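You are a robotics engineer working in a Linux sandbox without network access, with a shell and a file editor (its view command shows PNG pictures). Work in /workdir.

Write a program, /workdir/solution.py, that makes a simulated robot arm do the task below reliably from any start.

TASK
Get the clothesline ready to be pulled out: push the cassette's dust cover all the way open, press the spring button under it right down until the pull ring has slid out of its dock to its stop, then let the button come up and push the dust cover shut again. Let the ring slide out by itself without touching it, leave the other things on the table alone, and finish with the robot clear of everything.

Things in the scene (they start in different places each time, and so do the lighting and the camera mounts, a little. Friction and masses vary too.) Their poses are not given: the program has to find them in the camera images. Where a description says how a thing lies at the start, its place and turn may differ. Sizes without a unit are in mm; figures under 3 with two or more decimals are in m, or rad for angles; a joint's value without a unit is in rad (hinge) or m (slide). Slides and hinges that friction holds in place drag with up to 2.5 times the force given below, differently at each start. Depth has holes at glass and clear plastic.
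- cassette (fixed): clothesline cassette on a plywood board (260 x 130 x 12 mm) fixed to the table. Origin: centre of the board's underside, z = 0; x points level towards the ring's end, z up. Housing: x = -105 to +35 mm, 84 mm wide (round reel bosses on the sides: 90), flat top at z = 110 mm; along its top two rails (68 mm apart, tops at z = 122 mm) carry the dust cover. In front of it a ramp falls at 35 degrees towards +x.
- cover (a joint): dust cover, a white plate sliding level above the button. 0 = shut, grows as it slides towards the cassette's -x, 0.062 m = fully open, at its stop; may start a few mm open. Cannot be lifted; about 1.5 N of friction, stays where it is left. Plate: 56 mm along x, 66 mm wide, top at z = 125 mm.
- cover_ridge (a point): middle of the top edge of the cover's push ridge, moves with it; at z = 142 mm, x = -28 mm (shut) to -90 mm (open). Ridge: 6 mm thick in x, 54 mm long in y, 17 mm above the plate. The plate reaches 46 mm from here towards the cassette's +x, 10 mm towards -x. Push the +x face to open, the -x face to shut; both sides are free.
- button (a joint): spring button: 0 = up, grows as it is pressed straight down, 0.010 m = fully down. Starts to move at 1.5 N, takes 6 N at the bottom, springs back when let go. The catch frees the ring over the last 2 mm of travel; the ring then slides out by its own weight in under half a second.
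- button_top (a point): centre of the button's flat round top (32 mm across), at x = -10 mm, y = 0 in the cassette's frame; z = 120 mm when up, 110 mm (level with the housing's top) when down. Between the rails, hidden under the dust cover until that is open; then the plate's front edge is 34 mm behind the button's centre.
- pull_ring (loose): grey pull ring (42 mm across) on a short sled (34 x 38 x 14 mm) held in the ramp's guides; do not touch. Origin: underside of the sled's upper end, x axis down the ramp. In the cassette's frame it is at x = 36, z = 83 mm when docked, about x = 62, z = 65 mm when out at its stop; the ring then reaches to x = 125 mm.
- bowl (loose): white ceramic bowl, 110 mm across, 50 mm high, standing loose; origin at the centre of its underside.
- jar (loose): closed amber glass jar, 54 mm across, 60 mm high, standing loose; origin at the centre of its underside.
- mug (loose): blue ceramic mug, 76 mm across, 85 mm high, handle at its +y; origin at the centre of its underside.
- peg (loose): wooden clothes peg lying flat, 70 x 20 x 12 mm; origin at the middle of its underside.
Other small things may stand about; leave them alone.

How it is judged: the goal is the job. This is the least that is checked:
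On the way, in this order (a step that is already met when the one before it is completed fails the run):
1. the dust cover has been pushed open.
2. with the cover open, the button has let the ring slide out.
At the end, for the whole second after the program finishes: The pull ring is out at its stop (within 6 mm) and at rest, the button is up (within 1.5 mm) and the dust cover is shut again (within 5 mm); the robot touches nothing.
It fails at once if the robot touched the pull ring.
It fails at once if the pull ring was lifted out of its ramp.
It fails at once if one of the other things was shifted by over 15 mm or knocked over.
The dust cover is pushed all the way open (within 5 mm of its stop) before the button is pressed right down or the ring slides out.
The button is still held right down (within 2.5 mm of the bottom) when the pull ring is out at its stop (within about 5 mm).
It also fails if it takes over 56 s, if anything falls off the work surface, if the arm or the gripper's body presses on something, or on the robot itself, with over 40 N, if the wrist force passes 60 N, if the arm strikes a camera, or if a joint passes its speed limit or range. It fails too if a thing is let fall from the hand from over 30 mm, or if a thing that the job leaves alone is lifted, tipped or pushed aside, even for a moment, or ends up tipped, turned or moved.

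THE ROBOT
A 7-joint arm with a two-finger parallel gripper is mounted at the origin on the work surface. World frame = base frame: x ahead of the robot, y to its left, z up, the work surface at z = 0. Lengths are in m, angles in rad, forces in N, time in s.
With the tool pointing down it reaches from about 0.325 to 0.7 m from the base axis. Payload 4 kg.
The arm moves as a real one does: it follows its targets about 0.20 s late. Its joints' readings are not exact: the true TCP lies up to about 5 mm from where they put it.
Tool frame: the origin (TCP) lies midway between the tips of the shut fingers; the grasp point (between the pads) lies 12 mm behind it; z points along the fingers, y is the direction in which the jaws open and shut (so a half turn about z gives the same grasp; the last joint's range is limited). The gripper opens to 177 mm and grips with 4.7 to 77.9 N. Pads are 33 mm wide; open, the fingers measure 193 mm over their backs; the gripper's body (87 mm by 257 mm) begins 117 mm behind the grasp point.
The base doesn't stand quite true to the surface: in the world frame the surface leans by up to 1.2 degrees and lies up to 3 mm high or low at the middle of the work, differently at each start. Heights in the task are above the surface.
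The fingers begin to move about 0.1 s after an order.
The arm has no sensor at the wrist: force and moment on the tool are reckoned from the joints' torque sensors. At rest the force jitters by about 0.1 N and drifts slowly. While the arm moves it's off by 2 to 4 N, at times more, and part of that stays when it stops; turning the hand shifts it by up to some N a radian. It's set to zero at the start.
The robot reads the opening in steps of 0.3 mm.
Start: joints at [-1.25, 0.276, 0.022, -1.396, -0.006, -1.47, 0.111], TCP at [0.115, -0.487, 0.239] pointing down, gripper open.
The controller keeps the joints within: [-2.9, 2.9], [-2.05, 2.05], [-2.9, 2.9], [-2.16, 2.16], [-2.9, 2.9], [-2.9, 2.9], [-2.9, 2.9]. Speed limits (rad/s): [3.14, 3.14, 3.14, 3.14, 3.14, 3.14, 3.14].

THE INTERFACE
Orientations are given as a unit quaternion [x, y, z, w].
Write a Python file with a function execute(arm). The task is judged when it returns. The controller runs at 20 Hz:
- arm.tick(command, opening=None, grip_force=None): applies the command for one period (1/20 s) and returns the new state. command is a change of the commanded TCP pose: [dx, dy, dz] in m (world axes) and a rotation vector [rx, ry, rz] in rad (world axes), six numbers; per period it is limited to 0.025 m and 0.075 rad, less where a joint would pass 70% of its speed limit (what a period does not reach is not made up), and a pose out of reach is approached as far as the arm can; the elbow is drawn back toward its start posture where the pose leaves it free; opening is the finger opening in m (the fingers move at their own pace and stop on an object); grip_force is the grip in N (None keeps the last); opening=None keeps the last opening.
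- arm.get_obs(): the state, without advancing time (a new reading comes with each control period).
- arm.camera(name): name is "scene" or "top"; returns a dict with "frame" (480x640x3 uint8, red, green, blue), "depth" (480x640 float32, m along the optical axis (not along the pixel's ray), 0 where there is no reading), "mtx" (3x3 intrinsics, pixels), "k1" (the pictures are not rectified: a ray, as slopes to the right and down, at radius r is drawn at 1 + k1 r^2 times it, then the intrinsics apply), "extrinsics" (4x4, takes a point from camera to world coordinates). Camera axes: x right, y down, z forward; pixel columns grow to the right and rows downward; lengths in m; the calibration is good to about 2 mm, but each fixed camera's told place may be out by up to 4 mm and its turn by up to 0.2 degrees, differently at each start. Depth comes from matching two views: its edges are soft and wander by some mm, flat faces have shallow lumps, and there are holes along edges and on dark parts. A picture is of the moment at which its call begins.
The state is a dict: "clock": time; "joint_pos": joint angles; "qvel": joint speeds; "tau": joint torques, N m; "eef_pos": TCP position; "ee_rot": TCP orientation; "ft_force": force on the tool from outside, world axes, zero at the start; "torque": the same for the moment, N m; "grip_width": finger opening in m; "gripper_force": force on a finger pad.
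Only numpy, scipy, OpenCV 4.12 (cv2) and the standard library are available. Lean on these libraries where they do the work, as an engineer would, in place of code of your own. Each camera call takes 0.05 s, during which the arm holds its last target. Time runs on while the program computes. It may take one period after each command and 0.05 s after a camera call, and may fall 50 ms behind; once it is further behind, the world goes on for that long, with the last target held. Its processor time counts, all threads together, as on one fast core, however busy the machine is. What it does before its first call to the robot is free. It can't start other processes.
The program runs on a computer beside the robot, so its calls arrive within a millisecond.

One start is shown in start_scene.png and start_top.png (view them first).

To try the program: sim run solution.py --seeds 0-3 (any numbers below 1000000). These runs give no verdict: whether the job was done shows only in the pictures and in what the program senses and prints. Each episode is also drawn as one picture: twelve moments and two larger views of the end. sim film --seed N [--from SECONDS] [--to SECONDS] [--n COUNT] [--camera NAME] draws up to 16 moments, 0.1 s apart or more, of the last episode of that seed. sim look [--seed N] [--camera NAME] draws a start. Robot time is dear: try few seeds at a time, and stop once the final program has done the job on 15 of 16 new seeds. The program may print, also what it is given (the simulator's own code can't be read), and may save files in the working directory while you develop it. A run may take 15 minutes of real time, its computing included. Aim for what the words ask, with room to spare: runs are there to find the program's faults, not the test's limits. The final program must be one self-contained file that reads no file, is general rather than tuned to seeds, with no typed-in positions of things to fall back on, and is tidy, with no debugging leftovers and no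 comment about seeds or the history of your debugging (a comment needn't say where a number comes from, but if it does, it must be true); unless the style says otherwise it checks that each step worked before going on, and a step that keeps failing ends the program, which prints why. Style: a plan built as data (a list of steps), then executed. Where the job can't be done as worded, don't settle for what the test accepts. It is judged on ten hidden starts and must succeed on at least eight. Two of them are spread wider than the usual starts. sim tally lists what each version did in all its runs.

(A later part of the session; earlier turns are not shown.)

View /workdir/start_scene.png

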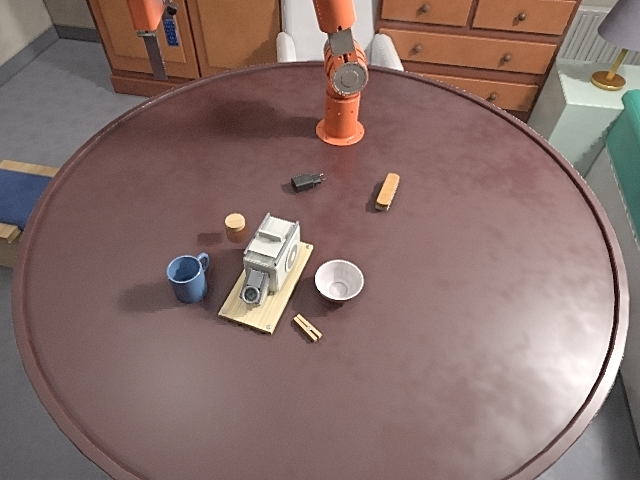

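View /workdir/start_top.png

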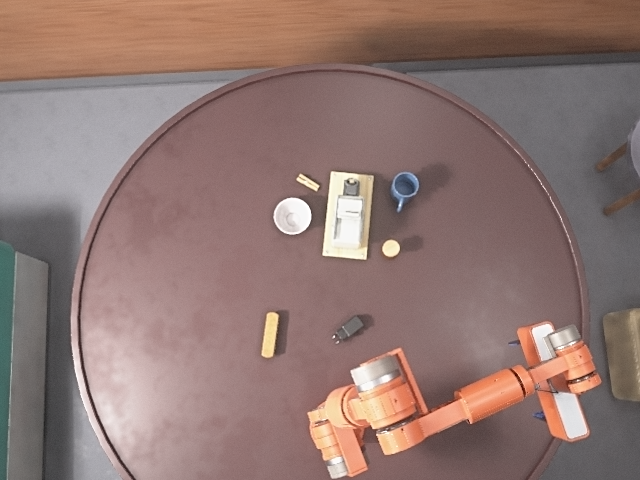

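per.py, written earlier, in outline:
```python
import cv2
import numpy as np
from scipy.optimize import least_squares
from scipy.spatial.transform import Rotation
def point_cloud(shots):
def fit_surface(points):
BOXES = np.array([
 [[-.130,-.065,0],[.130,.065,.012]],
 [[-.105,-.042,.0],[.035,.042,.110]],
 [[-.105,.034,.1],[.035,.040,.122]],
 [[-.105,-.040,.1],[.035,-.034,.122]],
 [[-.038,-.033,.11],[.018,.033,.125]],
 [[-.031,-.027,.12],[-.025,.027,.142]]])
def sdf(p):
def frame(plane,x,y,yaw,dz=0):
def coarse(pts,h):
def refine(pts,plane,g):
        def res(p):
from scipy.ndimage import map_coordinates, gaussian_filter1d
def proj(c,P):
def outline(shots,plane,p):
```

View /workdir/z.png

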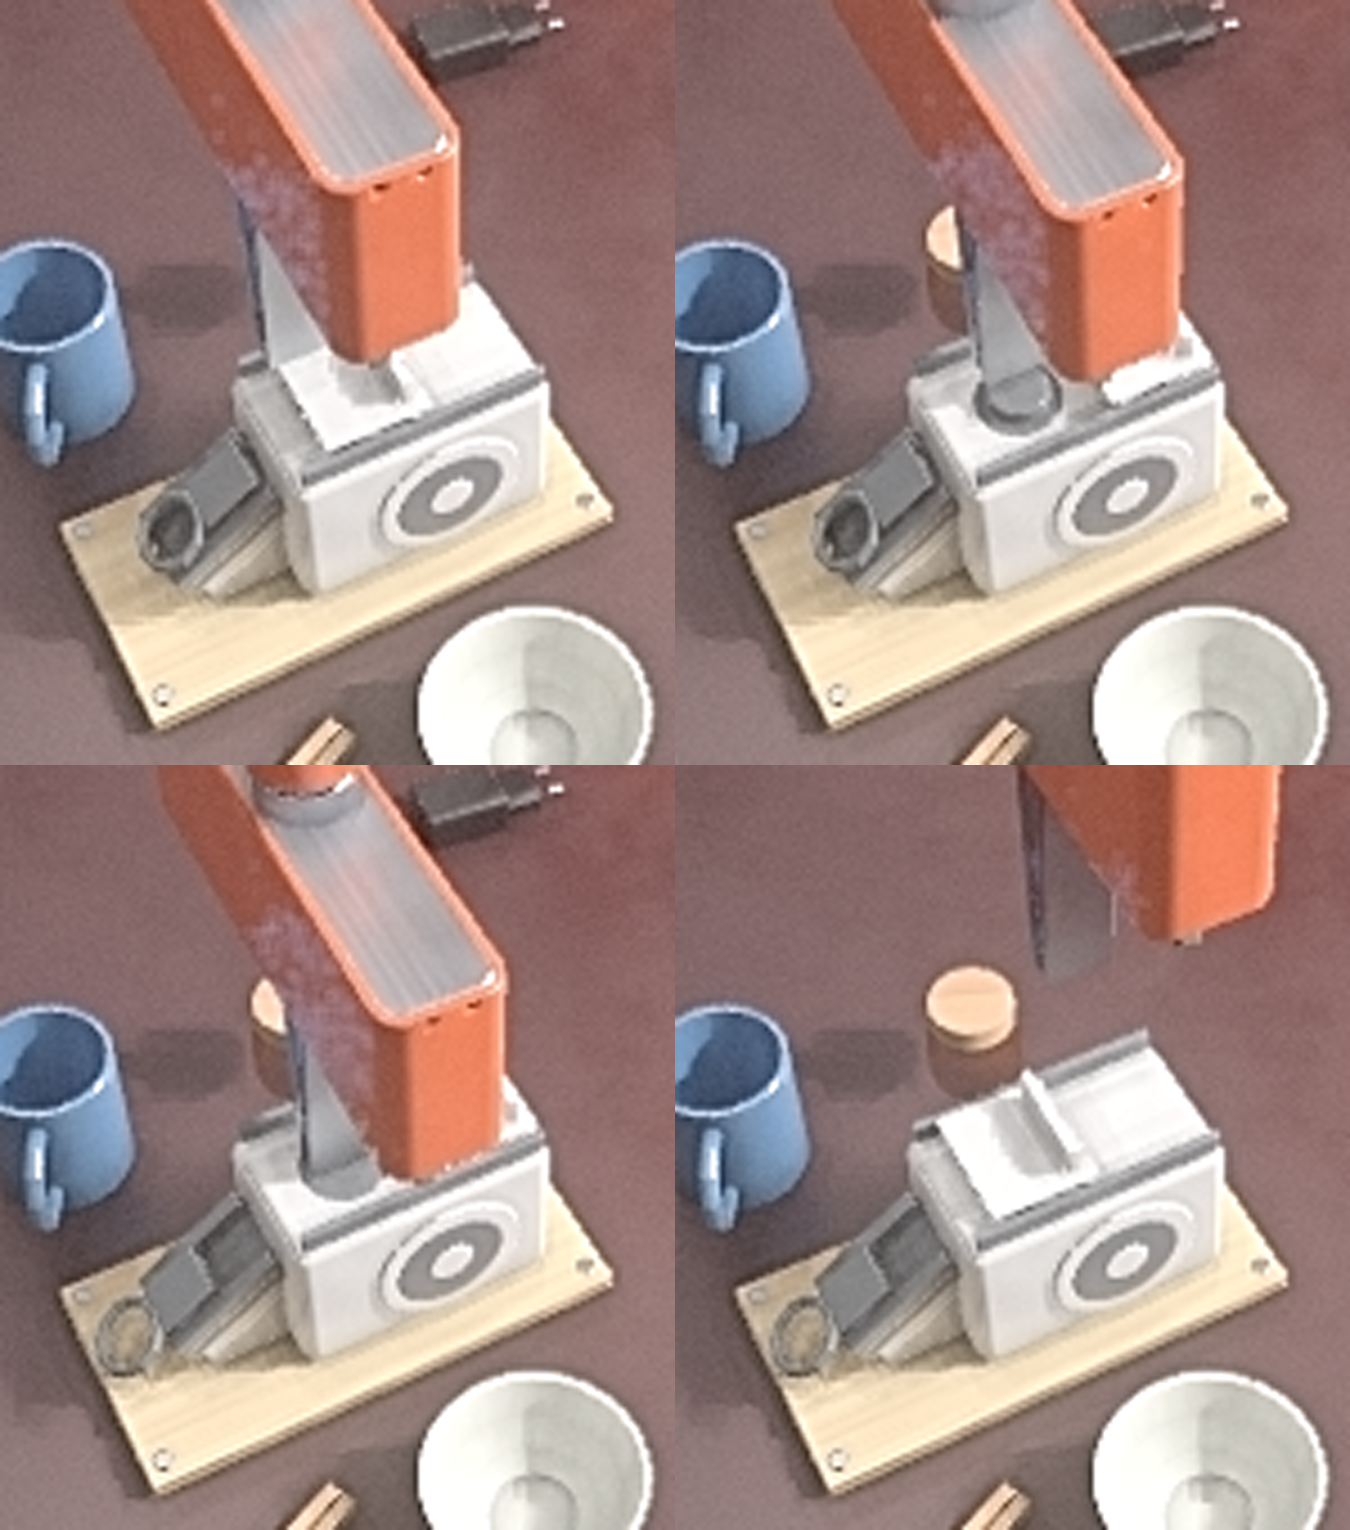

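```bash
cd /workdir; cat > t3.py <<'E'
from per import *
import pickle,glob
np.set_printoptions(precision=0,suppress=True,linewidth=200)
C=pickle.load(open('data/exC.pkl','rb'));S=[c for c in C if c['mtx'][0,0]<500]
def loc(sh):
    P=point_cloud(sh);r=np.hypot(P[:,0],P[:,1]);P=P[(r>.22)&(r<.85)&(P[:,0]>.22)&(abs(P[:,1])<.45)]
    pl=fit_surface(P);h=P[:,2]-P[:,:2]@pl[:2]-pl[2]
    g,*info=coarse(P,h);p,e,k,E=outline(sh,pl,g);return frame(pl,*p)
def plot(sh,o,R):
    l=(point_cloud(sh)-o)@R;l=l[(abs(l[:,1])<.013)&(abs(l[:,0])<.14)&(l[:,2]<.16)]
    im=np.full((340,600,3),255,np.uint8)
    for x in range(-140,141,20):cv2.line(im,(300+2*x,0),(300+2*x,340),(220,220,220) if x else (0,0,0))
    for z in range(0,170,20):cv2.line(im,(0,330-2*z),(600,330-2*z),(220,220,220))
    for p in l:cv2.circle(im,(int(300+2000*p[0]),int(330-2000*p[2])),1,(200,0,0),-1)
    a=np.radians(35);d=np.array([np.cos(a),-np.sin(a)]);n=np.array([np.sin(a),np.cos(a)])
    for q in([36,83],[62,65]):
        b=np.array([q,q+34*d,q+34*d+14*n,q+14*n]);cv2.polylines(im,[np.int32(np.c_[300+2*b[:,0],330-2*b[:,1]])],True,(0,0,255))
    return im
o,R=loc(S[:4]);ims=[plot(S[a:b],o,R) for a,b in((0,4),(10,13),(13,16))]
for f in sorted(glob.glob('data/c*.pkl'))[1:10]:
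    sh=pickle.load(open(f,'rb'))['scene'];ims.append(plot(sh,*loc(sh)))
cv2.imwrite('z.png',np.vstack([np.hstack(ims[i:i+3]) for i in range(0,12,3)]))
E
python3 t3.py
```

View /workdir/z.png

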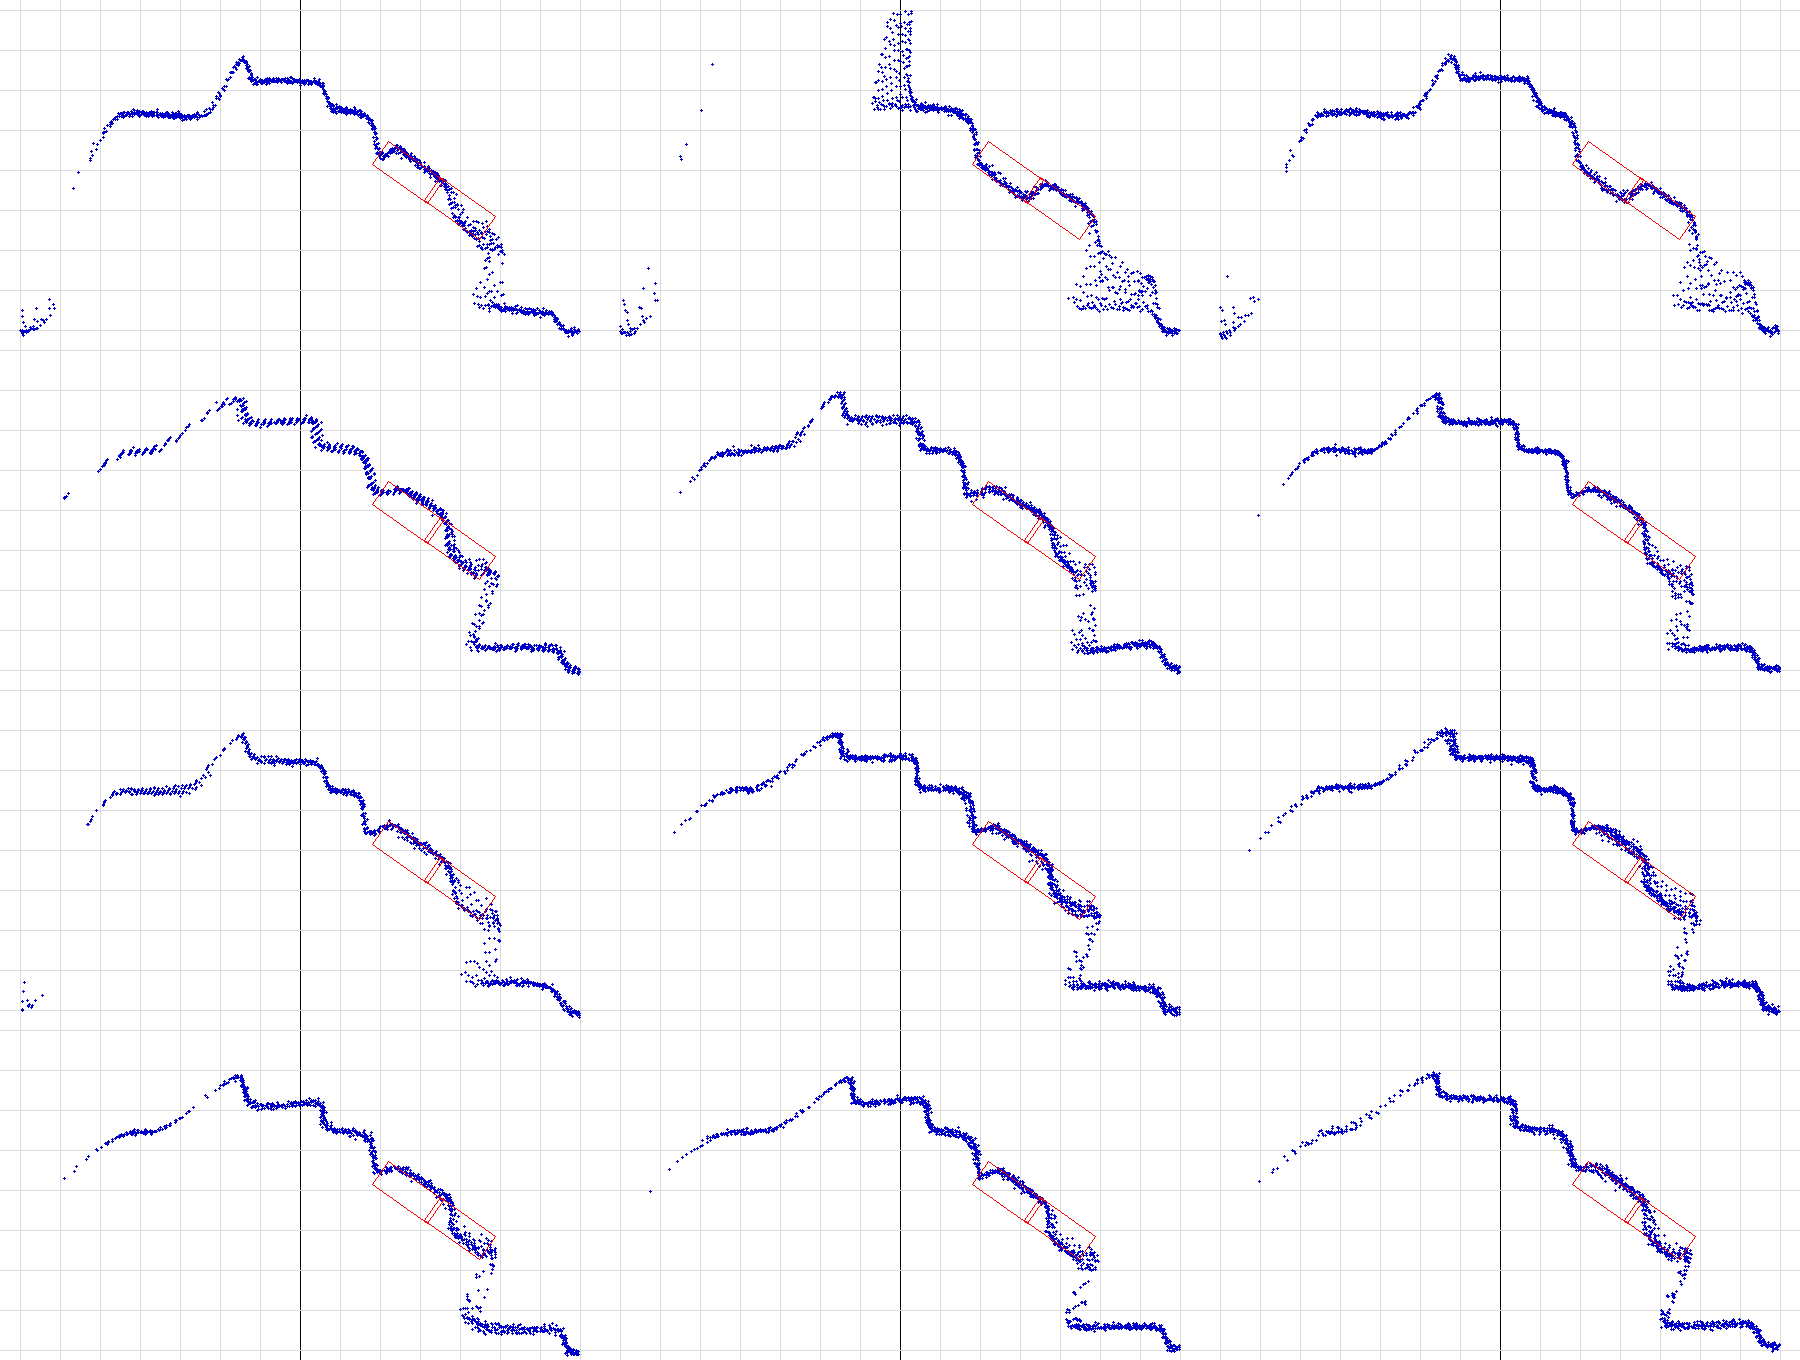

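```bash
cd /workdir; cat > solution.py <<'E'
"""Open the cassette's dust cover, press the button until the ring is out, shut the cover.

The cameras give the cassette's pose to about a centimetre. The shut fingers then
correct it by touch: in height on the cover's plate, lengthwise at the cover's stop.
Unless said otherwise, positions are in the cassette's frame, in metres.
"""
from collections import namedtuple

import cv2
import numpy as np
from scipy.ndimage import gaussian_filter1d, map_coordinates
from scipy.optimize import least_squares
from scipy.spatial.transform import Rotation, Slerp

X, Y, Z = np.eye(3)

# The cassette.
BOARD_HALF = np.array([0.130, 0.065])
BOARD_TOP = 0.012
HOUSING_SIZE = np.array([0.140, 0.084])
HOUSING_MID_X = -0.035
HOUSING_TOP = 0.110
PLATE_TOP = 0.125
PLATE_FRONT_SHUT = 0.018
RIDGE_SHUT, RIDGE_OPEN, RIDGE_HALF = -0.028, -0.090, 0.003
BUTTON_X, BUTTON_TRAVEL = -0.010, 0.010
RAMP_ANGLE = np.radians(35)
SLED_DOCK = np.array([0.036, 0.0, 0.083])
SLED_LENGTH, SLED_HEIGHT, SLED_TRAVEL = 0.034, 0.014, 0.032

# Places for the TCP. The pads' width lies along the cassette's x.
PAD_HALF = 0.0165
FRONT_X = 0.005                                 # over the plate, in front of the ridge
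OPEN_X = RIDGE_OPEN + RIDGE_HALF + PAD_HALF     # against the ridge of the open cover
SHUT_X = RIDGE_SHUT - RIDGE_HALF - PAD_HALF     # against the ridge of the shut cover
BEHIND_X = RIDGE_OPEN - RIDGE_HALF - PAD_HALF - 0.010
PUSH_Z = PLATE_TOP + 0.007
FEEL_Z = PLATE_TOP + 0.025
CLEAR_Z = PLATE_TOP + 0.040
TRAVEL_Z = 0.230

# Motion.
RATE = 20
TRAVEL_SPEED, TURN_SPEED = 0.25, 0.7
MOVE_SPEED, SLIDE_SPEED, FEEL_SPEED = 0.07, 0.025, 0.008
GRIP_FORCE = 20.0
FORCE_LIMIT = 30.0
ATTEMPTS = 3


class StepFailed(Exception):
    """A step did not have the effect it should."""


def require(condition, reason):
    if not condition:
        raise StepFailed(reason)


class Frame(namedtuple("Frame", "origin axes")):
    """A pose in the world; the columns of `axes` are its x, y and z."""

    @classmethod
    def on_table(cls, plane, pose):
        """The frame at pose (x, y, yaw) on the plane z = plane . (x, y, 1)."""
        x, y, yaw = pose
        up = np.array([-plane[0], -plane[1], 1.0])
        up /= np.linalg.norm(up)
        left = np.cross(up, [np.cos(yaw), np.sin(yaw), 0.0])
        left /= np.linalg.norm(left)
        return cls(np.array([x, y, plane @ [x, y, 1.0]]),
                   np.column_stack([np.cross(left, up), left, up]))

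    def to_world(self, points):
        return points @ self.axes.T + self.origin

    def to_local(self, points):
        return (points - self.origin) @ self.axes


# ---------------------------------------------------------------- vision

class View:
    """Several pictures from one camera, averaged."""

    def __init__(self, arm, name, count=4):
        shots = [arm.camera(name) for _ in range(count)]
        first = shots[0]
        self.mtx = first["mtx"]
        self.distortion = np.array([first["k1"], 0.0, 0.0, 0.0])
        self.camera = Frame(first["extrinsics"][:3, 3], first["extrinsics"][:3, :3])
        self.colour = np.mean([s["frame"] for s in shots], axis=0, dtype=np.float32)

        depths = np.array([s["depth"] for s in shots])
        readings = (depths > 0).sum(axis=0)
        v, u = np.nonzero(2 * readings > count)
        depth = depths.sum(axis=0)[v, u] / readings[v, u]
        pixels = np.column_stack([u, v]).astype(np.float32)[:, None]
        rays = cv2.undistortPoints(pixels, self.mtx, self.distortion)[:, 0]
        self.points = self.camera.to_world(np.column_stack([rays * depth[:, None], depth]))

    def sample(self, image, points):
        """The image's values where the world points are drawn."""
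        pixels, _ = cv2.projectPoints(self.camera.to_local(points).reshape(-1, 3),
                                      np.zeros(3), np.zeros(3), self.mtx, self.distortion)
        u, v = pixels[:, 0].T
        return map_coordinates(image, [v, u], order=1).reshape(points.shape[:-1])


def fit_table(points):
    near = points[np.abs(points[:, 2]) < 0.03][::10]
    require(len(near) > 200, "the table is not in view")
    design = np.column_stack([near[:, :2], np.ones(len(near))])
    return least_squares(lambda plane: design @ plane - near[:, 2], np.zeros(3),
                         jac=lambda plane: design, loss="cauchy", f_scale=0.003).x


def find_housing(xy, height):
    """Rough (x, y, yaw) of the cassette: a top of the housing's size, a ramp at one end."""
    tops = xy[(height > 0.10) & (height < 0.15)]
    require(len(tops) > 0, "nothing is as high as the housing")
    cells = tuple(np.round((tops - tops.min(axis=0)) / 0.005).astype(int).T)
    grid = np.zeros([c.max() + 1 for c in cells], np.uint8)
    grid[cells] = 1
    labels = cv2.connectedComponents(grid)[1][cells]
    boxes = [cv2.minAreaRect(tops[labels == k].astype(np.float32))
             for k in np.flatnonzero(np.bincount(labels) > 200)]

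    def misfit(box):
        return np.abs(sorted(box[1], reverse=True) - HOUSING_SIZE).max()

    require(any(misfit(box) < 0.03 for box in boxes), "nothing has the housing's size")
    centre, (width, length), angle = min(boxes, key=misfit)
    yaw = np.radians(angle + 90 * (length > width))
    along = (xy - centre) @ [np.cos(yaw), np.sin(yaw)]
    across = (xy - centre) @ [-np.sin(yaw), np.cos(yaw)]
    ramp = ((np.abs(across) < 0.02) & (np.abs(np.abs(along) - 0.10) < 0.02)
            & (height > 0.05) & (height < 0.105))
    require(ramp.sum() > 30, "no ramp is seen at the housing")
    if np.median(along[ramp]) < 0:
        yaw += np.pi
    return np.append(centre - HOUSING_MID_X * np.array([np.cos(yaw), np.sin(yaw)]), yaw)


def board_outline(eye):
    """Points and outward normals of the board's outline that a camera at `eye` can see."""
    points, normals = [], []
    for normal in (X, -X, Y, -Y):
        tangent = np.cross(Z, normal)
        reach = np.abs(tangent[:2]) @ BOARD_HALF - 0.008
        middle = normal * (np.abs(normal[:2]) @ BOARD_HALF)
        if (eye - middle) @ normal < 0:
            middle = middle + BOARD_TOP * Z
        for offset in np.arange(-reach, reach, 0.004):
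            points.append(middle + offset * tangent)
            normals.append(normal)
    points, normals = np.array(points), np.array(normals)

    shares = np.linspace(0.0, 0.15 / eye[2], 16)[:, None]
    x, y, z = np.moveaxis(points[:, None] + (eye - points)[:, None] * shares, -1, 0)
    housing = (x > -0.113) & (x < 0.045) & (np.abs(y) < 0.053) & (z < 0.135)
    ramp = (x > 0) & (x < 0.12) & (np.abs(y) < 0.032) & (z < 0.14 - 0.6 * x)
    seen = ~(housing | ramp).any(axis=1)
    return points[seen], normals[seen]


def fit_board(view, plane, pose):
    """Refine (x, y, yaw) on the edges of the board, which is yellower and lighter than the table."""
    red, green, blue = cv2.split(view.colour)
    wood = 6 * (green - blue) / (red + green + blue + 60) + 0.35 * np.log(green + 20)
    for search in (0.020, 0.012, 0.008):
        frame = Frame.on_table(plane, pose)
        outline, normals = board_outline(frame.to_local(view.camera.origin))
        offsets = np.arange(-search, search, 0.0005)[:, None]
        lines = frame.to_world(outline[:, None] + normals[:, None] * offsets)
        slopes = gaussian_filter1d(view.sample(wood, lines), 3, axis=1, order=1, mode="nearest")
        edges = lines[np.arange(len(lines)), slopes.argmin(axis=1)]
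        fit = least_squares(
            lambda p: ((Frame.on_table(plane, p).to_local(edges) - outline) * normals).sum(axis=1),
            pose, loss="cauchy", f_scale=0.0015, x_scale=[1, 1, 10])
        pose = fit.x
    require(np.mean(np.abs(fit.fun) < 0.004) > 0.55, "the board's edges do not fit")
    return pose


def find_cassette(view):
    radius = np.hypot(view.points[:, 0], view.points[:, 1])
    points = view.points[(radius > 0.22) & (radius < 0.88) & (view.points[:, 0] > 0.1)]
    plane = fit_table(points)
    height = points[:, 2] - points[:, :2] @ plane[:2] - plane[2]
    return Frame.on_table(plane, fit_board(view, plane, find_housing(points[:, :2], height)))


def ring_travel(points):
    """How far the sled has slid down the ramp; nan if it is hidden."""
    down = np.array([np.cos(RAMP_ANGLE), 0.0, -np.sin(RAMP_ANGLE)])
    along, across, above = ((points - SLED_DOCK) @ np.column_stack([down, Y, np.cross(down, Y)])).T
    ramp = ((along > 0.002) & (along < 0.064) & (np.abs(across) < 0.012)
            & (above > -0.010) & (above < 0.025))
    if ramp.sum() < 60:
        return np.nan
    travels = np.arange(0.0, 0.045, 0.0005)[:, None]
    on_sled = (along[ramp] > travels) & (along[ramp] < travels + SLED_LENGTH)
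    misfit = ((above[ramp] - SLED_HEIGHT * on_sled) ** 2).sum(axis=1)
    return travels[misfit.argmin(), 0]


def button_depth(points):
    """How far the button is down, judged against the housing's top; nan if it is hidden."""
    x, y, z = points[np.abs(points[:, 2] - HOUSING_TOP) < 0.02].T
    button = np.hypot(x - BUTTON_X, y) < 0.009
    housing = (np.abs(x - 0.021) < 0.007) & (np.abs(y) < 0.02)
    if min(button.sum(), housing.sum()) < 10:
        return np.nan
    return BUTTON_TRAVEL - (np.median(z[button]) - np.median(z[housing]))


def cover_opening(points):
    """How far the plate's front edge is from its shut place; nan if it is hidden."""
    x, y, z = points.T
    strip = (x > -0.015) & (x < 0.030) & (np.abs(y) < 0.02) & (z > 0.10) & (z < 0.135)
    if strip.sum() < 60:
        return np.nan
    edges = np.arange(-0.015, 0.030, 0.0005)[:, None]
    misfit = (z[strip] - np.where(x[strip] < edges, PLATE_TOP, HOUSING_TOP)).var(axis=1)
    return PLATE_FRONT_SHUT - edges[misfit.argmin(), 0]


# ---------------------------------------------------------------- the robot

def ease(duration):
    """Shares of a smooth move, one for each control period."""
    count = max(int(np.ceil(duration * RATE)), 1)
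    share = np.arange(1, count + 1) / count
    return share * share * (3 - 2 * share)


class Robot:
    """The actions and checks that the plan is made of; each raises StepFailed if it fails."""

    def __init__(self, arm):
        self.arm = arm
        self.state = arm.get_obs()
        self.target = np.array(self.state["eef_pos"])
        self.turn = Rotation.from_quat(self.state["ee_rot"])
        self.opening = 0.0
        self.free_force = np.zeros(3)
        self.cassette = None        # where the arm's own readings put it
        self.cassette_seen = None   # where the scene camera puts it

    @property
    def tcp(self):
        return self.cassette.to_local(self.state["eef_pos"])

    def tick(self, target=None, turn=None):
        target = self.target if target is None else target
        turn = self.turn if turn is None else turn
        command = np.append(target - self.target, (turn * self.turn.inv()).as_rotvec())
        self.state = self.arm.tick(command, opening=self.opening, grip_force=GRIP_FORCE)
        self.target, self.turn = target, turn

    def wait(self, seconds):
        """Hold the target; returns the mean force of the last 0.2 s."""
        forces = []
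        for _ in range(round(seconds * RATE)):
            self.tick()
            forces.append(self.state["ft_force"])
        return np.mean(forces[-4:], axis=0)

    def guard(self):
        force = np.linalg.norm(self.state["ft_force"] - self.free_force)
        require(force < FORCE_LIMIT, f"the hand met a force of {force:.0f} N")

    def glide(self, goal, guarded=True):
        start = self.target
        for share in ease(0.2 + np.linalg.norm(goal - start) / MOVE_SPEED):
            self.tick(start + share * (goal - start))
            if guarded:
                self.guard()

    def locate(self):
        """Find the cassette with both cameras; the nearer scene camera counts for more."""
        frames, weights, faults = {}, [], []
        for name, weight in (("scene", 0.6), ("top", 0.4)):
            try:
                frames[name] = find_cassette(View(self.arm, name))
                weights.append(weight)
            except StepFailed as fault:
                faults.append(f"{name} camera: {fault}")
        require(frames, "; ".join(faults))
        origins = np.array([frame.origin for frame in frames.values()])
        turns = Rotation.from_matrix([frame.axes for frame in frames.values()])
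        require(np.linalg.norm(origins[0] - origins[-1]) < 0.03
                and (turns[0] * turns[-1].inv()).magnitude() < 0.1, "the cameras disagree")
        self.cassette = Frame(np.average(origins, axis=0, weights=weights),
                              turns.mean(weights).as_matrix())
        self.cassette_seen = frames.get("scene", self.cassette)
        print(f"  cassette at {np.round(self.cassette.origin, 3)} by {' and '.join(frames)}")

    def swing_to(self, x, z):
        """Travel on an arc about the base, turning the hand square to the cassette."""
        goal = self.cassette.to_world(x * X + z * Z)
        start, end = (np.array([np.hypot(p[0], p[1]), np.arctan2(p[1], p[0]), p[2]])
                      for p in (self.target, goal))
        wrist = Rotation.from_euler("z", -start[1]) * self.turn
        square = Rotation.from_euler("z", -end[1]) * Rotation.from_matrix(self.cassette.axes)
        wrist_end = min((square * Rotation.from_euler(axis, np.pi) for axis in "xy"),
                        key=lambda option: (option * wrist.inv()).magnitude())
        wrists = Slerp([0, 1], Rotation.concatenate([wrist, wrist_end]))
        angle = abs(end[1] - start[1]) + (wrist_end * wrist.inv()).magnitude()
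        for share in ease(max(np.linalg.norm(goal - self.target) / TRAVEL_SPEED,
                              angle / TURN_SPEED)):
            radius, bearing, height = start + share * (end - start)
            swing = Rotation.from_euler("z", bearing)
            self.tick(swing.apply([radius, 0.0, height]), swing * wrists(share))
            self.guard()
        # The hand is free and at rest, so its reading is where the controller aims it.
        self.free_force = self.wait(0.8)
        self.target = np.array(self.state["eef_pos"])
        require(np.linalg.norm(goal - self.target) < 0.03, "the cassette is out of reach")
        require(self.state["grip_width"] < 0.003, "the fingers did not shut")

    def go_to(self, x, z):
        """Move in a straight line to a free place in the cassette's middle plane."""
        goal = x * X + z * Z
        self.glide(self.cassette.to_world(goal))
        force = self.wait(0.45)
        miss = np.linalg.norm(self.tcp - goal)
        require(miss < 0.006, f"the hand stopped {1e3 * miss:.0f} mm from its place")
        self.free_force = force

    def push(self, direction, stop, slack, force):
        """Push with `force` against a hard stop, expected within `slack` of coordinate `stop`."""
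        heading = self.cassette.axes @ direction

        def to_stop(point):
            return stop * direction.sum() - self.cassette.to_local(point) @ direction

        while True:
            far = to_stop(self.target) > max(slack, 0.008)
            self.tick(self.target + heading * (SLIDE_SPEED if far else FEEL_SPEED) / RATE)
            self.guard()
            require(to_stop(self.state["eef_pos"]) > -slack, "met no stop where it should be")
            require(to_stop(self.target) > -slack - 0.02, "the hand does not follow")
            if (self.free_force - self.state["ft_force"]) @ heading > force:
                # At a true stop the hand stands still and the force stays.
                before = self.state["eef_pos"]
                load = (self.free_force - self.wait(0.35)) @ heading
                if load > force and (self.state["eef_pos"] - before) @ heading < 0.0008:
                    break
        short = to_stop(self.state["eef_pos"])
        print(f"  stop felt with {load:.0f} N, {1e3 * short:+.1f} mm before its expected place")
        require(abs(short) < slack, f"blocked {1e3 * short:.0f} mm before the stop")

    def align(self, axis, value):
        """Shift the cassette's frame along `axis` so that the TCP's coordinate is `value`."""
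        origin, axes = self.cassette
        self.cassette = Frame(origin + axes @ axis * (self.tcp @ axis - value), axes)

    def look(self):
        return self.cassette_seen.to_local(View(self.arm, "scene").points)

    def hold_for_ring(self, least, most):
        """Keep the button down for `least` seconds, then up to `most` until the ring is seen out."""
        deadline = self.state["clock"] + most
        self.wait(least)
        while self.state["clock"] < deadline:
            if ring_travel(self.look()) > SLED_TRAVEL - 0.005:
                break
            self.wait(0.2)

    def see(self, *expectations):
        """Check each (what, measure, value, tolerance) with the scene camera."""
        points = self.look()
        for what, measure, value, tolerance in expectations:
            seen = measure(points)
            require(np.isfinite(seen), f"the {what} cannot be seen")
            print(f"  {what} seen at {1e3 * seen:.1f} mm")
            require(abs(seen - value) < tolerance,
                    f"the {what} is at {1e3 * seen:.0f} mm, not {1e3 * value:.0f} mm")

    def set_fingers(self, opening):
        self.opening = opening
        self.wait(0.5)

    def withdraw(self):
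        """Take any load off the hand, then rise clear of the ridge."""
        if self.cassette is None:
            return
        here = self.state["eef_pos"]
        load = self.target - here
        self.glide(here - 0.5 * load * min(1.0, 0.01 / (np.linalg.norm(load) + 1e-9)), guarded=False)
        self.glide(self.target + self.cassette.axes @ Z * max(CLEAR_Z + 0.01 - self.tcp[2], 0.0),
                   guarded=False)
        self.wait(0.4)


# ---------------------------------------------------------------- the plan

# `actions` and `again` are lists of (method, *arguments). After a failure the hand
# withdraws, `again` brings it back to where the step begins, and the step is repeated.
Step = namedtuple("Step", "name actions again", defaults=[()])

RING_OUT = ("ring's travel", ring_travel, SLED_TRAVEL, 0.006)
BUTTON_UP = ("button's depth", button_depth, 0.0, 0.005)
COVER_SHUT = ("cover's opening", cover_opening, 0.0, 0.006)

PLAN = [
    Step("find the cassette", [
        (Robot.locate,),
    ]),
    Step("bring the shut fingers over the cover", [
        (Robot.swing_to, FRONT_X, TRAVEL_Z),
    ]),
    Step("feel the height of the cover's plate", [
        (Robot.go_to, FRONT_X, FEEL_Z),
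        (Robot.push, -Z, PLATE_TOP, 0.020, 5.0),
        (Robot.align, Z, PLATE_TOP),
    ]),
    Step("push the cover open", [
        (Robot.go_to, FRONT_X, PUSH_Z),
        (Robot.push, -X, OPEN_X, 0.015, 10.0),
        (Robot.align, X, OPEN_X),
    ], again=[(Robot.go_to, FRONT_X, CLEAR_Z)]),
    Step("press the button until the ring is out, then let it up", [
        (Robot.go_to, BUTTON_X, PUSH_Z),
        (Robot.push, -Z, HOUSING_TOP, 0.002, 11.0),
        (Robot.hold_for_ring, 1.0, 3.0),
        (Robot.go_to, BUTTON_X, CLEAR_Z),
        (Robot.go_to, BEHIND_X, CLEAR_Z),
        (Robot.see, RING_OUT, BUTTON_UP),
    ], again=[(Robot.go_to, BUTTON_X, CLEAR_Z)]),
    Step("push the cover shut and leave it", [
        (Robot.go_to, BEHIND_X, PUSH_Z),
        (Robot.push, X, SHUT_X, 0.004, 10.0),
        (Robot.go_to, SHUT_X - 0.015, PUSH_Z),
        (Robot.go_to, BEHIND_X, TRAVEL_Z),
        (Robot.see, COVER_SHUT, RING_OUT),
    ], again=[(Robot.go_to, BEHIND_X, CLEAR_Z)]),
    Step("part the fingers", [
        (Robot.set_fingers, 0.02),
    ]),
]


def run_step(robot, step):
    """Returns None once the step has worked, else the reason for its last failure."""
    actions = step.actions
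    for _ in range(ATTEMPTS):
        print(f"{robot.state['clock']:4.1f} s: {step.name}")
        try:
            for method, *arguments in actions:
                method(robot, *arguments)
            return None
        except StepFailed as fault:
            reason = str(fault)
            print(f"  failed: {reason}")
            robot.withdraw()
            actions = [*step.again, *step.actions]
    return reason


def execute(arm):
    robot = Robot(arm)
    for step in PLAN:
        reason = run_step(robot, step)
        if reason is not None:
            print(f"Gave up: could not {step.name}: {reason}")
            return
    print("Done: the ring is out and the cover is shut.")
E
cat > t4.py <<'E'
from solution import *
import pickle,glob,time
np.set_printoptions(precision=1,suppress=True)
class A:
    def __init__(s,d):s.d={k:iter(v*9) for k,v in d.items() if k!='obs'}
    def camera(s,n):return next(s.d[n])
for f in sorted(glob.glob('data/c*.pkl')):
    a=A(pickle.load(open(f,'rb')));t=time.time()
    v=View(a,'scene');F=find_cassette(v);G=find_cassette(View(a,'top'));p=F.to_local(v.points)
    print(F.origin*1e3,F.to_local(G.origin)*1e3,'%.1f'%np.degrees(Rotation.from_matrix(F.axes.T@G.axes).magnitude()),np.array([ring_travel(p),cover_opening(p)])*1e3,'%.2f'%(time.time()-t))
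C=pickle.load(open('data/exC.pkl','rb'));S=[c for c in C if c['mtx'][0,0]<500]
F=find_cassette(View(A({'s':S[:4]}),'s'))
for i in(4,7,10,13):
    p=F.to_local(View(A({'s':S[i:i+3]}),'s',3).points);print(np.array([ring_travel(p),cover_opening(p),button_depth(p)])*1e3)
E
python3 t4.py
```

```text
[638.5 -45.4  12.3] [ 1.   2.1 -2. ] 0.2 [3.5 5. ] 0.34
[540.2 -39.3  -4.7] [ 2.1 -6.  -0.3] 1.1 [5.  8.5] 0.29
[630.8 115.3   1.2] [ 0.8 -4.2  0.1] 0.1 [3.5 7.5] 0.27
[602.5 127.9  -3.7] [ 1.4 11.6 -0.4] 0.7 [2.5 9.5] 0.26
[558.7 -29.9  -4.9] [ 6.5  0.6 10.2] 0.6 [2. 5.] 0.27
[554.4 218.2   3.3] [-0.5 -1.3  4.7] 0.4 [4.  8.5] 0.25
[590.3 262.    3.9] [ 5.  -1.7 -1.6] 0.8 [2.5 1.5] 0.26
[498.8  25.    0.8] [-0.3 -2.6 -0.4] 0.3 [6.5 6. ] 0.22
[550.6 168.9  -1.8] [-3.1  2.2  1.1] 0.5 [5.5 3.5] 0.18
[ 527.  -114.5   -1.2] [ 3.5 -2.1  1.2] 0.8 [3.  9.5] 0.19
[487.5  70.7  -2.5] [-4.4 -3.2 -9.8] 0.4 [2.  2.5] 0.24
[585.9 -87.4   2.2] [-1.7 -6.2  4.1] 0.4 [3.5 4.5] 0.24
[ 4.   5.5 -5.7]
[ 4.5 13.  -1.3]
[34.  11.5  4.2]
[34.5 -0.  -4.2]
```

```bash
cd /workdir; python3 - <<'E'
s=open('solution.py').read()
s=s.replace('''(what, measure, value, tolerance) with''','''(what, measure, least, most) with''')
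s=s.replace("for what, measure, value, tolerance in","for what, measure, least, most in")
s=s.replace('''            require(abs(seen - value) < tolerance,
                    f"the {what} is at {1e3 * seen:.0f} mm, not {1e3 * value:.0f} mm")''','''            require(least < seen < most, f"the {what} is wrong: {1e3 * seen:.0f} mm")''')
s=s.replace('''ring_travel, SLED_TRAVEL, 0.006)''','''ring_travel, RING_OUT_TRAVEL, np.inf)''')
s=s.replace("button_depth, 0.0, 0.005)","button_depth, -0.005, 0.005)").replace("cover_opening, 0.0, 0.006)","cover_opening, -0.006, 0.005)")
s=s.replace("> SLED_TRAVEL - 0.005","> RING_OUT_TRAVEL")
s=s.replace("0.034, 0.014, 0.032\n","0.034, 0.014, 0.032\nRING_OUT_TRAVEL = SLED_TRAVEL - 0.003           # soft depth edges make the travel read long\n")
open('solution.py','w').write(s)
E
sim run solution.py --seeds 1-4
```

```text
seed 1: ran (35.49 s, 0.14 s of it while the program computed)
  peaks (forces smoothed over 0.04 s; joint_speed as a share of its limit): {'wrist_N': 16.87, 'joint_speed': 0.19}
  printed:
     0.0 s: find the cassette
      cassette at [ 0.6    0.132 -0.004] by scene and top
     0.0 s: bring the shut fingers over the cover
     4.5 s: feel the height of the cover's plate
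      stop felt with 11 N, +2.1 mm before its expected place
     9.4 s: push the cover open
      stop felt with 12 N, +0.0 mm before its expected place
    15.6 s: press the button until the ring is out, then let it up
      stop felt with 16 N, +0.1 mm before its expected place
      ring's travel seen at 30.5 mm
      button's depth seen at 1.9 mm
    24.4 s: push the cover shut and leave it
      stop felt with 12 N, -0.7 mm before its expected place
      cover's opening seen at 3.0 mm
      ring's travel seen at 31.0 mm
    33.5 s: part the fingers
    Done: the ring is out and the cover is shut.
seed 2: ran (35.0 s)
  peaks (forces smoothed over 0.04 s; joint_speed as a share of its limit): {'wrist_N': 22.1, 'joint_speed': 0.18}
  printed:
     0.0 s: find the cassette
      cassette at [ 0.561 -0.032 -0.001] by scene and top
     0.0 s: bring the shut fingers over the cover
     4.0 s: feel the height of the cover's plate
      stop felt with 11 N, -0.4 mm before its expected place
     9.2 s: push the cover open
      stop felt with 12 N, -1.2 mm before its expected place
    15.3 s: press the button until the ring is out, then let it up
      stop felt with 19 N, +0.0 mm before its expected place
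      ring's travel seen at 33.0 mm
      button's depth seen at 0.1 mm
    24.0 s: push the cover shut and leave it
      stop felt with 13 N, -0.7 mm before its expected place
      cover's opening seen at 2.0 mm
      ring's travel seen at 33.0 mm
    33.0 s: part the fingers
    Done: the ring is out and the cover is shut.
seed 3: ran (33.85 s)
  peaks (forces smoothed over 0.04 s; joint_speed as a share of its limit): {'wrist_N': 17.73, 'joint_speed': 0.18}
  printed:
     0.0 s: find the cassette
      cassette at [ 0.541 -0.042 -0.005] by scene and top
     0.0 s: bring the shut fingers over the cover
     3.7 s: feel the height of the cover's plate
      stop felt with 13 N, +1.9 mm before its expected place
     8.6 s: push the cover open
      stop felt with 12 N, +2.2 mm before its expected place
    14.2 s: press the button until the ring is out, then let it up
      stop felt with 18 N, +0.1 mm before its expected place
      ring's travel seen at 30.0 mm
      button's depth seen at 1.2 mm
    22.9 s: push the cover shut and leave it
      stop felt with 12 N, -0.5 mm before its expected place
      cover's opening seen at 3.0 mm
      ring's travel seen at 30.0 mm
    31.9 s: part the fingers
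    Done: the ring is out and the cover is shut.
seed 4: ran (36.39 s, 0.14 s of it while the program computed)
  peaks (forces smoothed over 0.04 s; joint_speed as a share of its limit): {'wrist_N': 17.98, 'joint_speed': 0.22}
  printed:
     0.0 s: find the cassette
      cassette at [0.63  0.114 0.001] by scene and top
     0.0 s: bring the shut fingers over the cover
     4.8 s: feel the height of the cover's plate
      stop felt with 11 N, -0.0 mm before its expected place
    10.1 s: push the cover open
      stop felt with 12 N, -0.3 mm before its expected place
    16.4 s: press the button until the ring is out, then let it up
      stop felt with 17 N, +0.0 mm before its expected place
      ring's travel seen at 30.5 mm
      button's depth seen at -0.9 mm
    25.1 s: push the cover shut and leave it
      stop felt with 12 N, -0.7 mm before its expected place
      cover's opening seen at 4.5 mm
      ring's travel seen at 30.0 mm
    34.4 s: part the fingers
    Done: the ring is out and the cover is shut.
seed 1 drawn, picture: /workdir/pics/film_17_1.png
seed 2 drawn, picture: /workdir/pics/film_17_2.png
seed 3 drawn, picture: /workdir/pics/film_17_3.png
seed 4 drawn, picture: /workdir/pics/film_17_4.png
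4 run
```

View /workdir/pics/film_17_4.png

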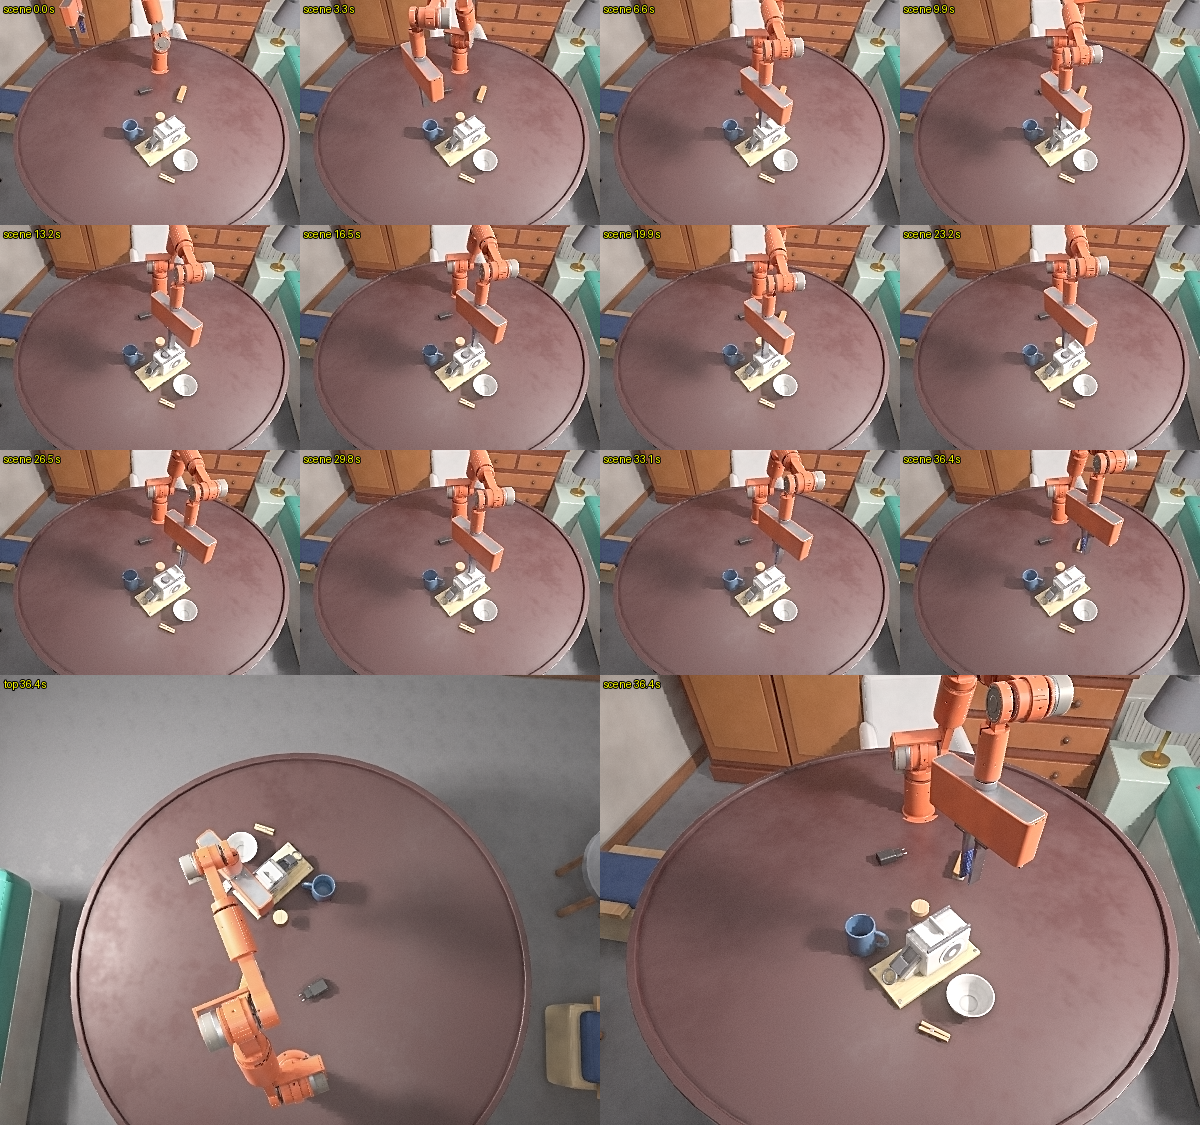

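```bash
cd /workdir; python3 - <<'E'
s=open('solution.py').read()
s=s.replace("RING_OUT_TRAVEL = SLED_TRAVEL - 0.003           # soft depth edges make the travel read long\n","RING_OUT_TRAVEL = SLED_TRAVEL - 0.006\n")
s=s.replace("cover_opening, -0.006, 0.005)","cover_opening, -0.008, 0.008)")
s=s.replace('RING_OUT = (','# The camera reads these to a few millimetres; the stops are checked more finely by touch.\nRING_OUT = (')
open('solution.py','w').write(s)
open('fault.py','w').write(s+'''
_loc=Robot.locate
def loc(self):
    _loc(self);o,a=self.cassette;self.cassette=Frame(o+a@np.array([-.008,.010,.008]),a)
PLAN[0].actions[0]=(loc,)
def once():
    n=[0]
    def f(r):
        n[0]+=1;require(n[0]>1,'injected')
    return (f,)
PLAN[3].actions.insert(2,once());PLAN[5].actions.insert(2,once())
''')
open('reach.py','w').write(s+'''
def execute(arm):
    r=Robot(arm);d=np.array([np.cos(-1.1),np.sin(-1.1),0])
    for z,rad in((.23,.80),(.165,.80),(.165,.27),(.13,.27),(.23,.27)):
        for goal in(d*.5+Z*z,d*rad+Z*z):
            st=np.array(r.state['eef_pos']);r.target=st
            for u in ease(2.2):r.tick(st+u*(goal-st))
            r.wait(.5)
        p=r.state['eef_pos'];print(z,rad,np.hypot(*p[:2]),p[2],np.round(r.state['joint_pos'],2),np.round(Rotation.from_quat(r.state['ee_rot']).apply(Z),3),np.round(r.state['ft_force'],1))
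''')
E
sim run reach.py --seeds 5; sim run fault.py --seeds 6
```

```text
seed 5: ran (28.3 s)
  peaks (forces smoothed over 0.04 s; joint_speed as a share of its limit): {'wrist_N': 2.4, 'joint_speed': 0.69}
  printed:
    0.23 0.8 0.7458651684669859 0.21332699099477367 [-1.27  1.02  1.59 -0.3  -1.41 -2.11  0.4 ] [-0.011  0.007 -1.   ] [ 0.5 -0.7 -0.7]
    0.165 0.8 0.7722381072314016 0.1608611951649956 [-1.25  1.09  1.54 -0.3  -1.41 -2.03  0.38] [-0.015 -0.004 -1.   ] [-0.2 -0.2  1.3]
    0.165 0.27 0.2708213883426971 0.1660267220493998 [-1.04 -0.21  0.13 -2.11  0.01 -1.25  0.39] [-0.015 -0.004 -1.   ] [ 1.  -1.4 -0.2]
    0.13 0.27 0.2698632549969776 0.12979895029401697 [-0.69 -0.15 -0.16 -2.15 -0.04 -1.14  0.47] [-0.015 -0.004 -1.   ] [ 1.8 -0.9  0.6]
    0.23 0.27 0.26998242444681214 0.2303000166514899 [-0.8  -0.23 -0.06 -1.94 -0.03 -1.44  0.45] [-0.016 -0.004 -1.   ] [ 0.5 -0.4  0.2]
seed 5 drawn, picture: /workdir/pics/film_18_5.png
1 run
seed 6: ran (51.95 s)
  peaks (forces smoothed over 0.04 s; joint_speed as a share of its limit): {'wrist_N': 23.88, 'joint_speed': 0.2}
  printed:
     0.0 s: find the cassette
      cassette at [0.498 0.024 0.001] by scene and top
     0.0 s: bring the shut fingers over the cover
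     3.8 s: feel the height of the cover's plate
      stop felt with 12 N, -5.8 mm before its expected place
     9.7 s: push the cover open
      stop felt with 12 N, +8.9 mm before its expected place
      failed: injected
    16.2 s: push the cover open
      stop felt with 12 N, +8.9 mm before its expected place
    23.3 s: press the button until the ring is out, then let it up
      stop felt with 20 N, +0.0 mm before its expected place
      ring's travel seen at 32.0 mm
      button's depth seen at 2.1 mm
    32.0 s: push the cover shut and leave it
      stop felt with 14 N, -0.6 mm before its expected place
      failed: injected
    39.4 s: push the cover shut and leave it
      stop felt with 13 N, -0.6 mm before its expected place
      cover's opening seen at 0.5 mm
      ring's travel seen at 31.0 mm
    50.0 s: part the fingers
    Done: the ring is out and the cover is shut.
seed 6 drawn, picture: /workdir/pics/film_19_6.png
1 run
```

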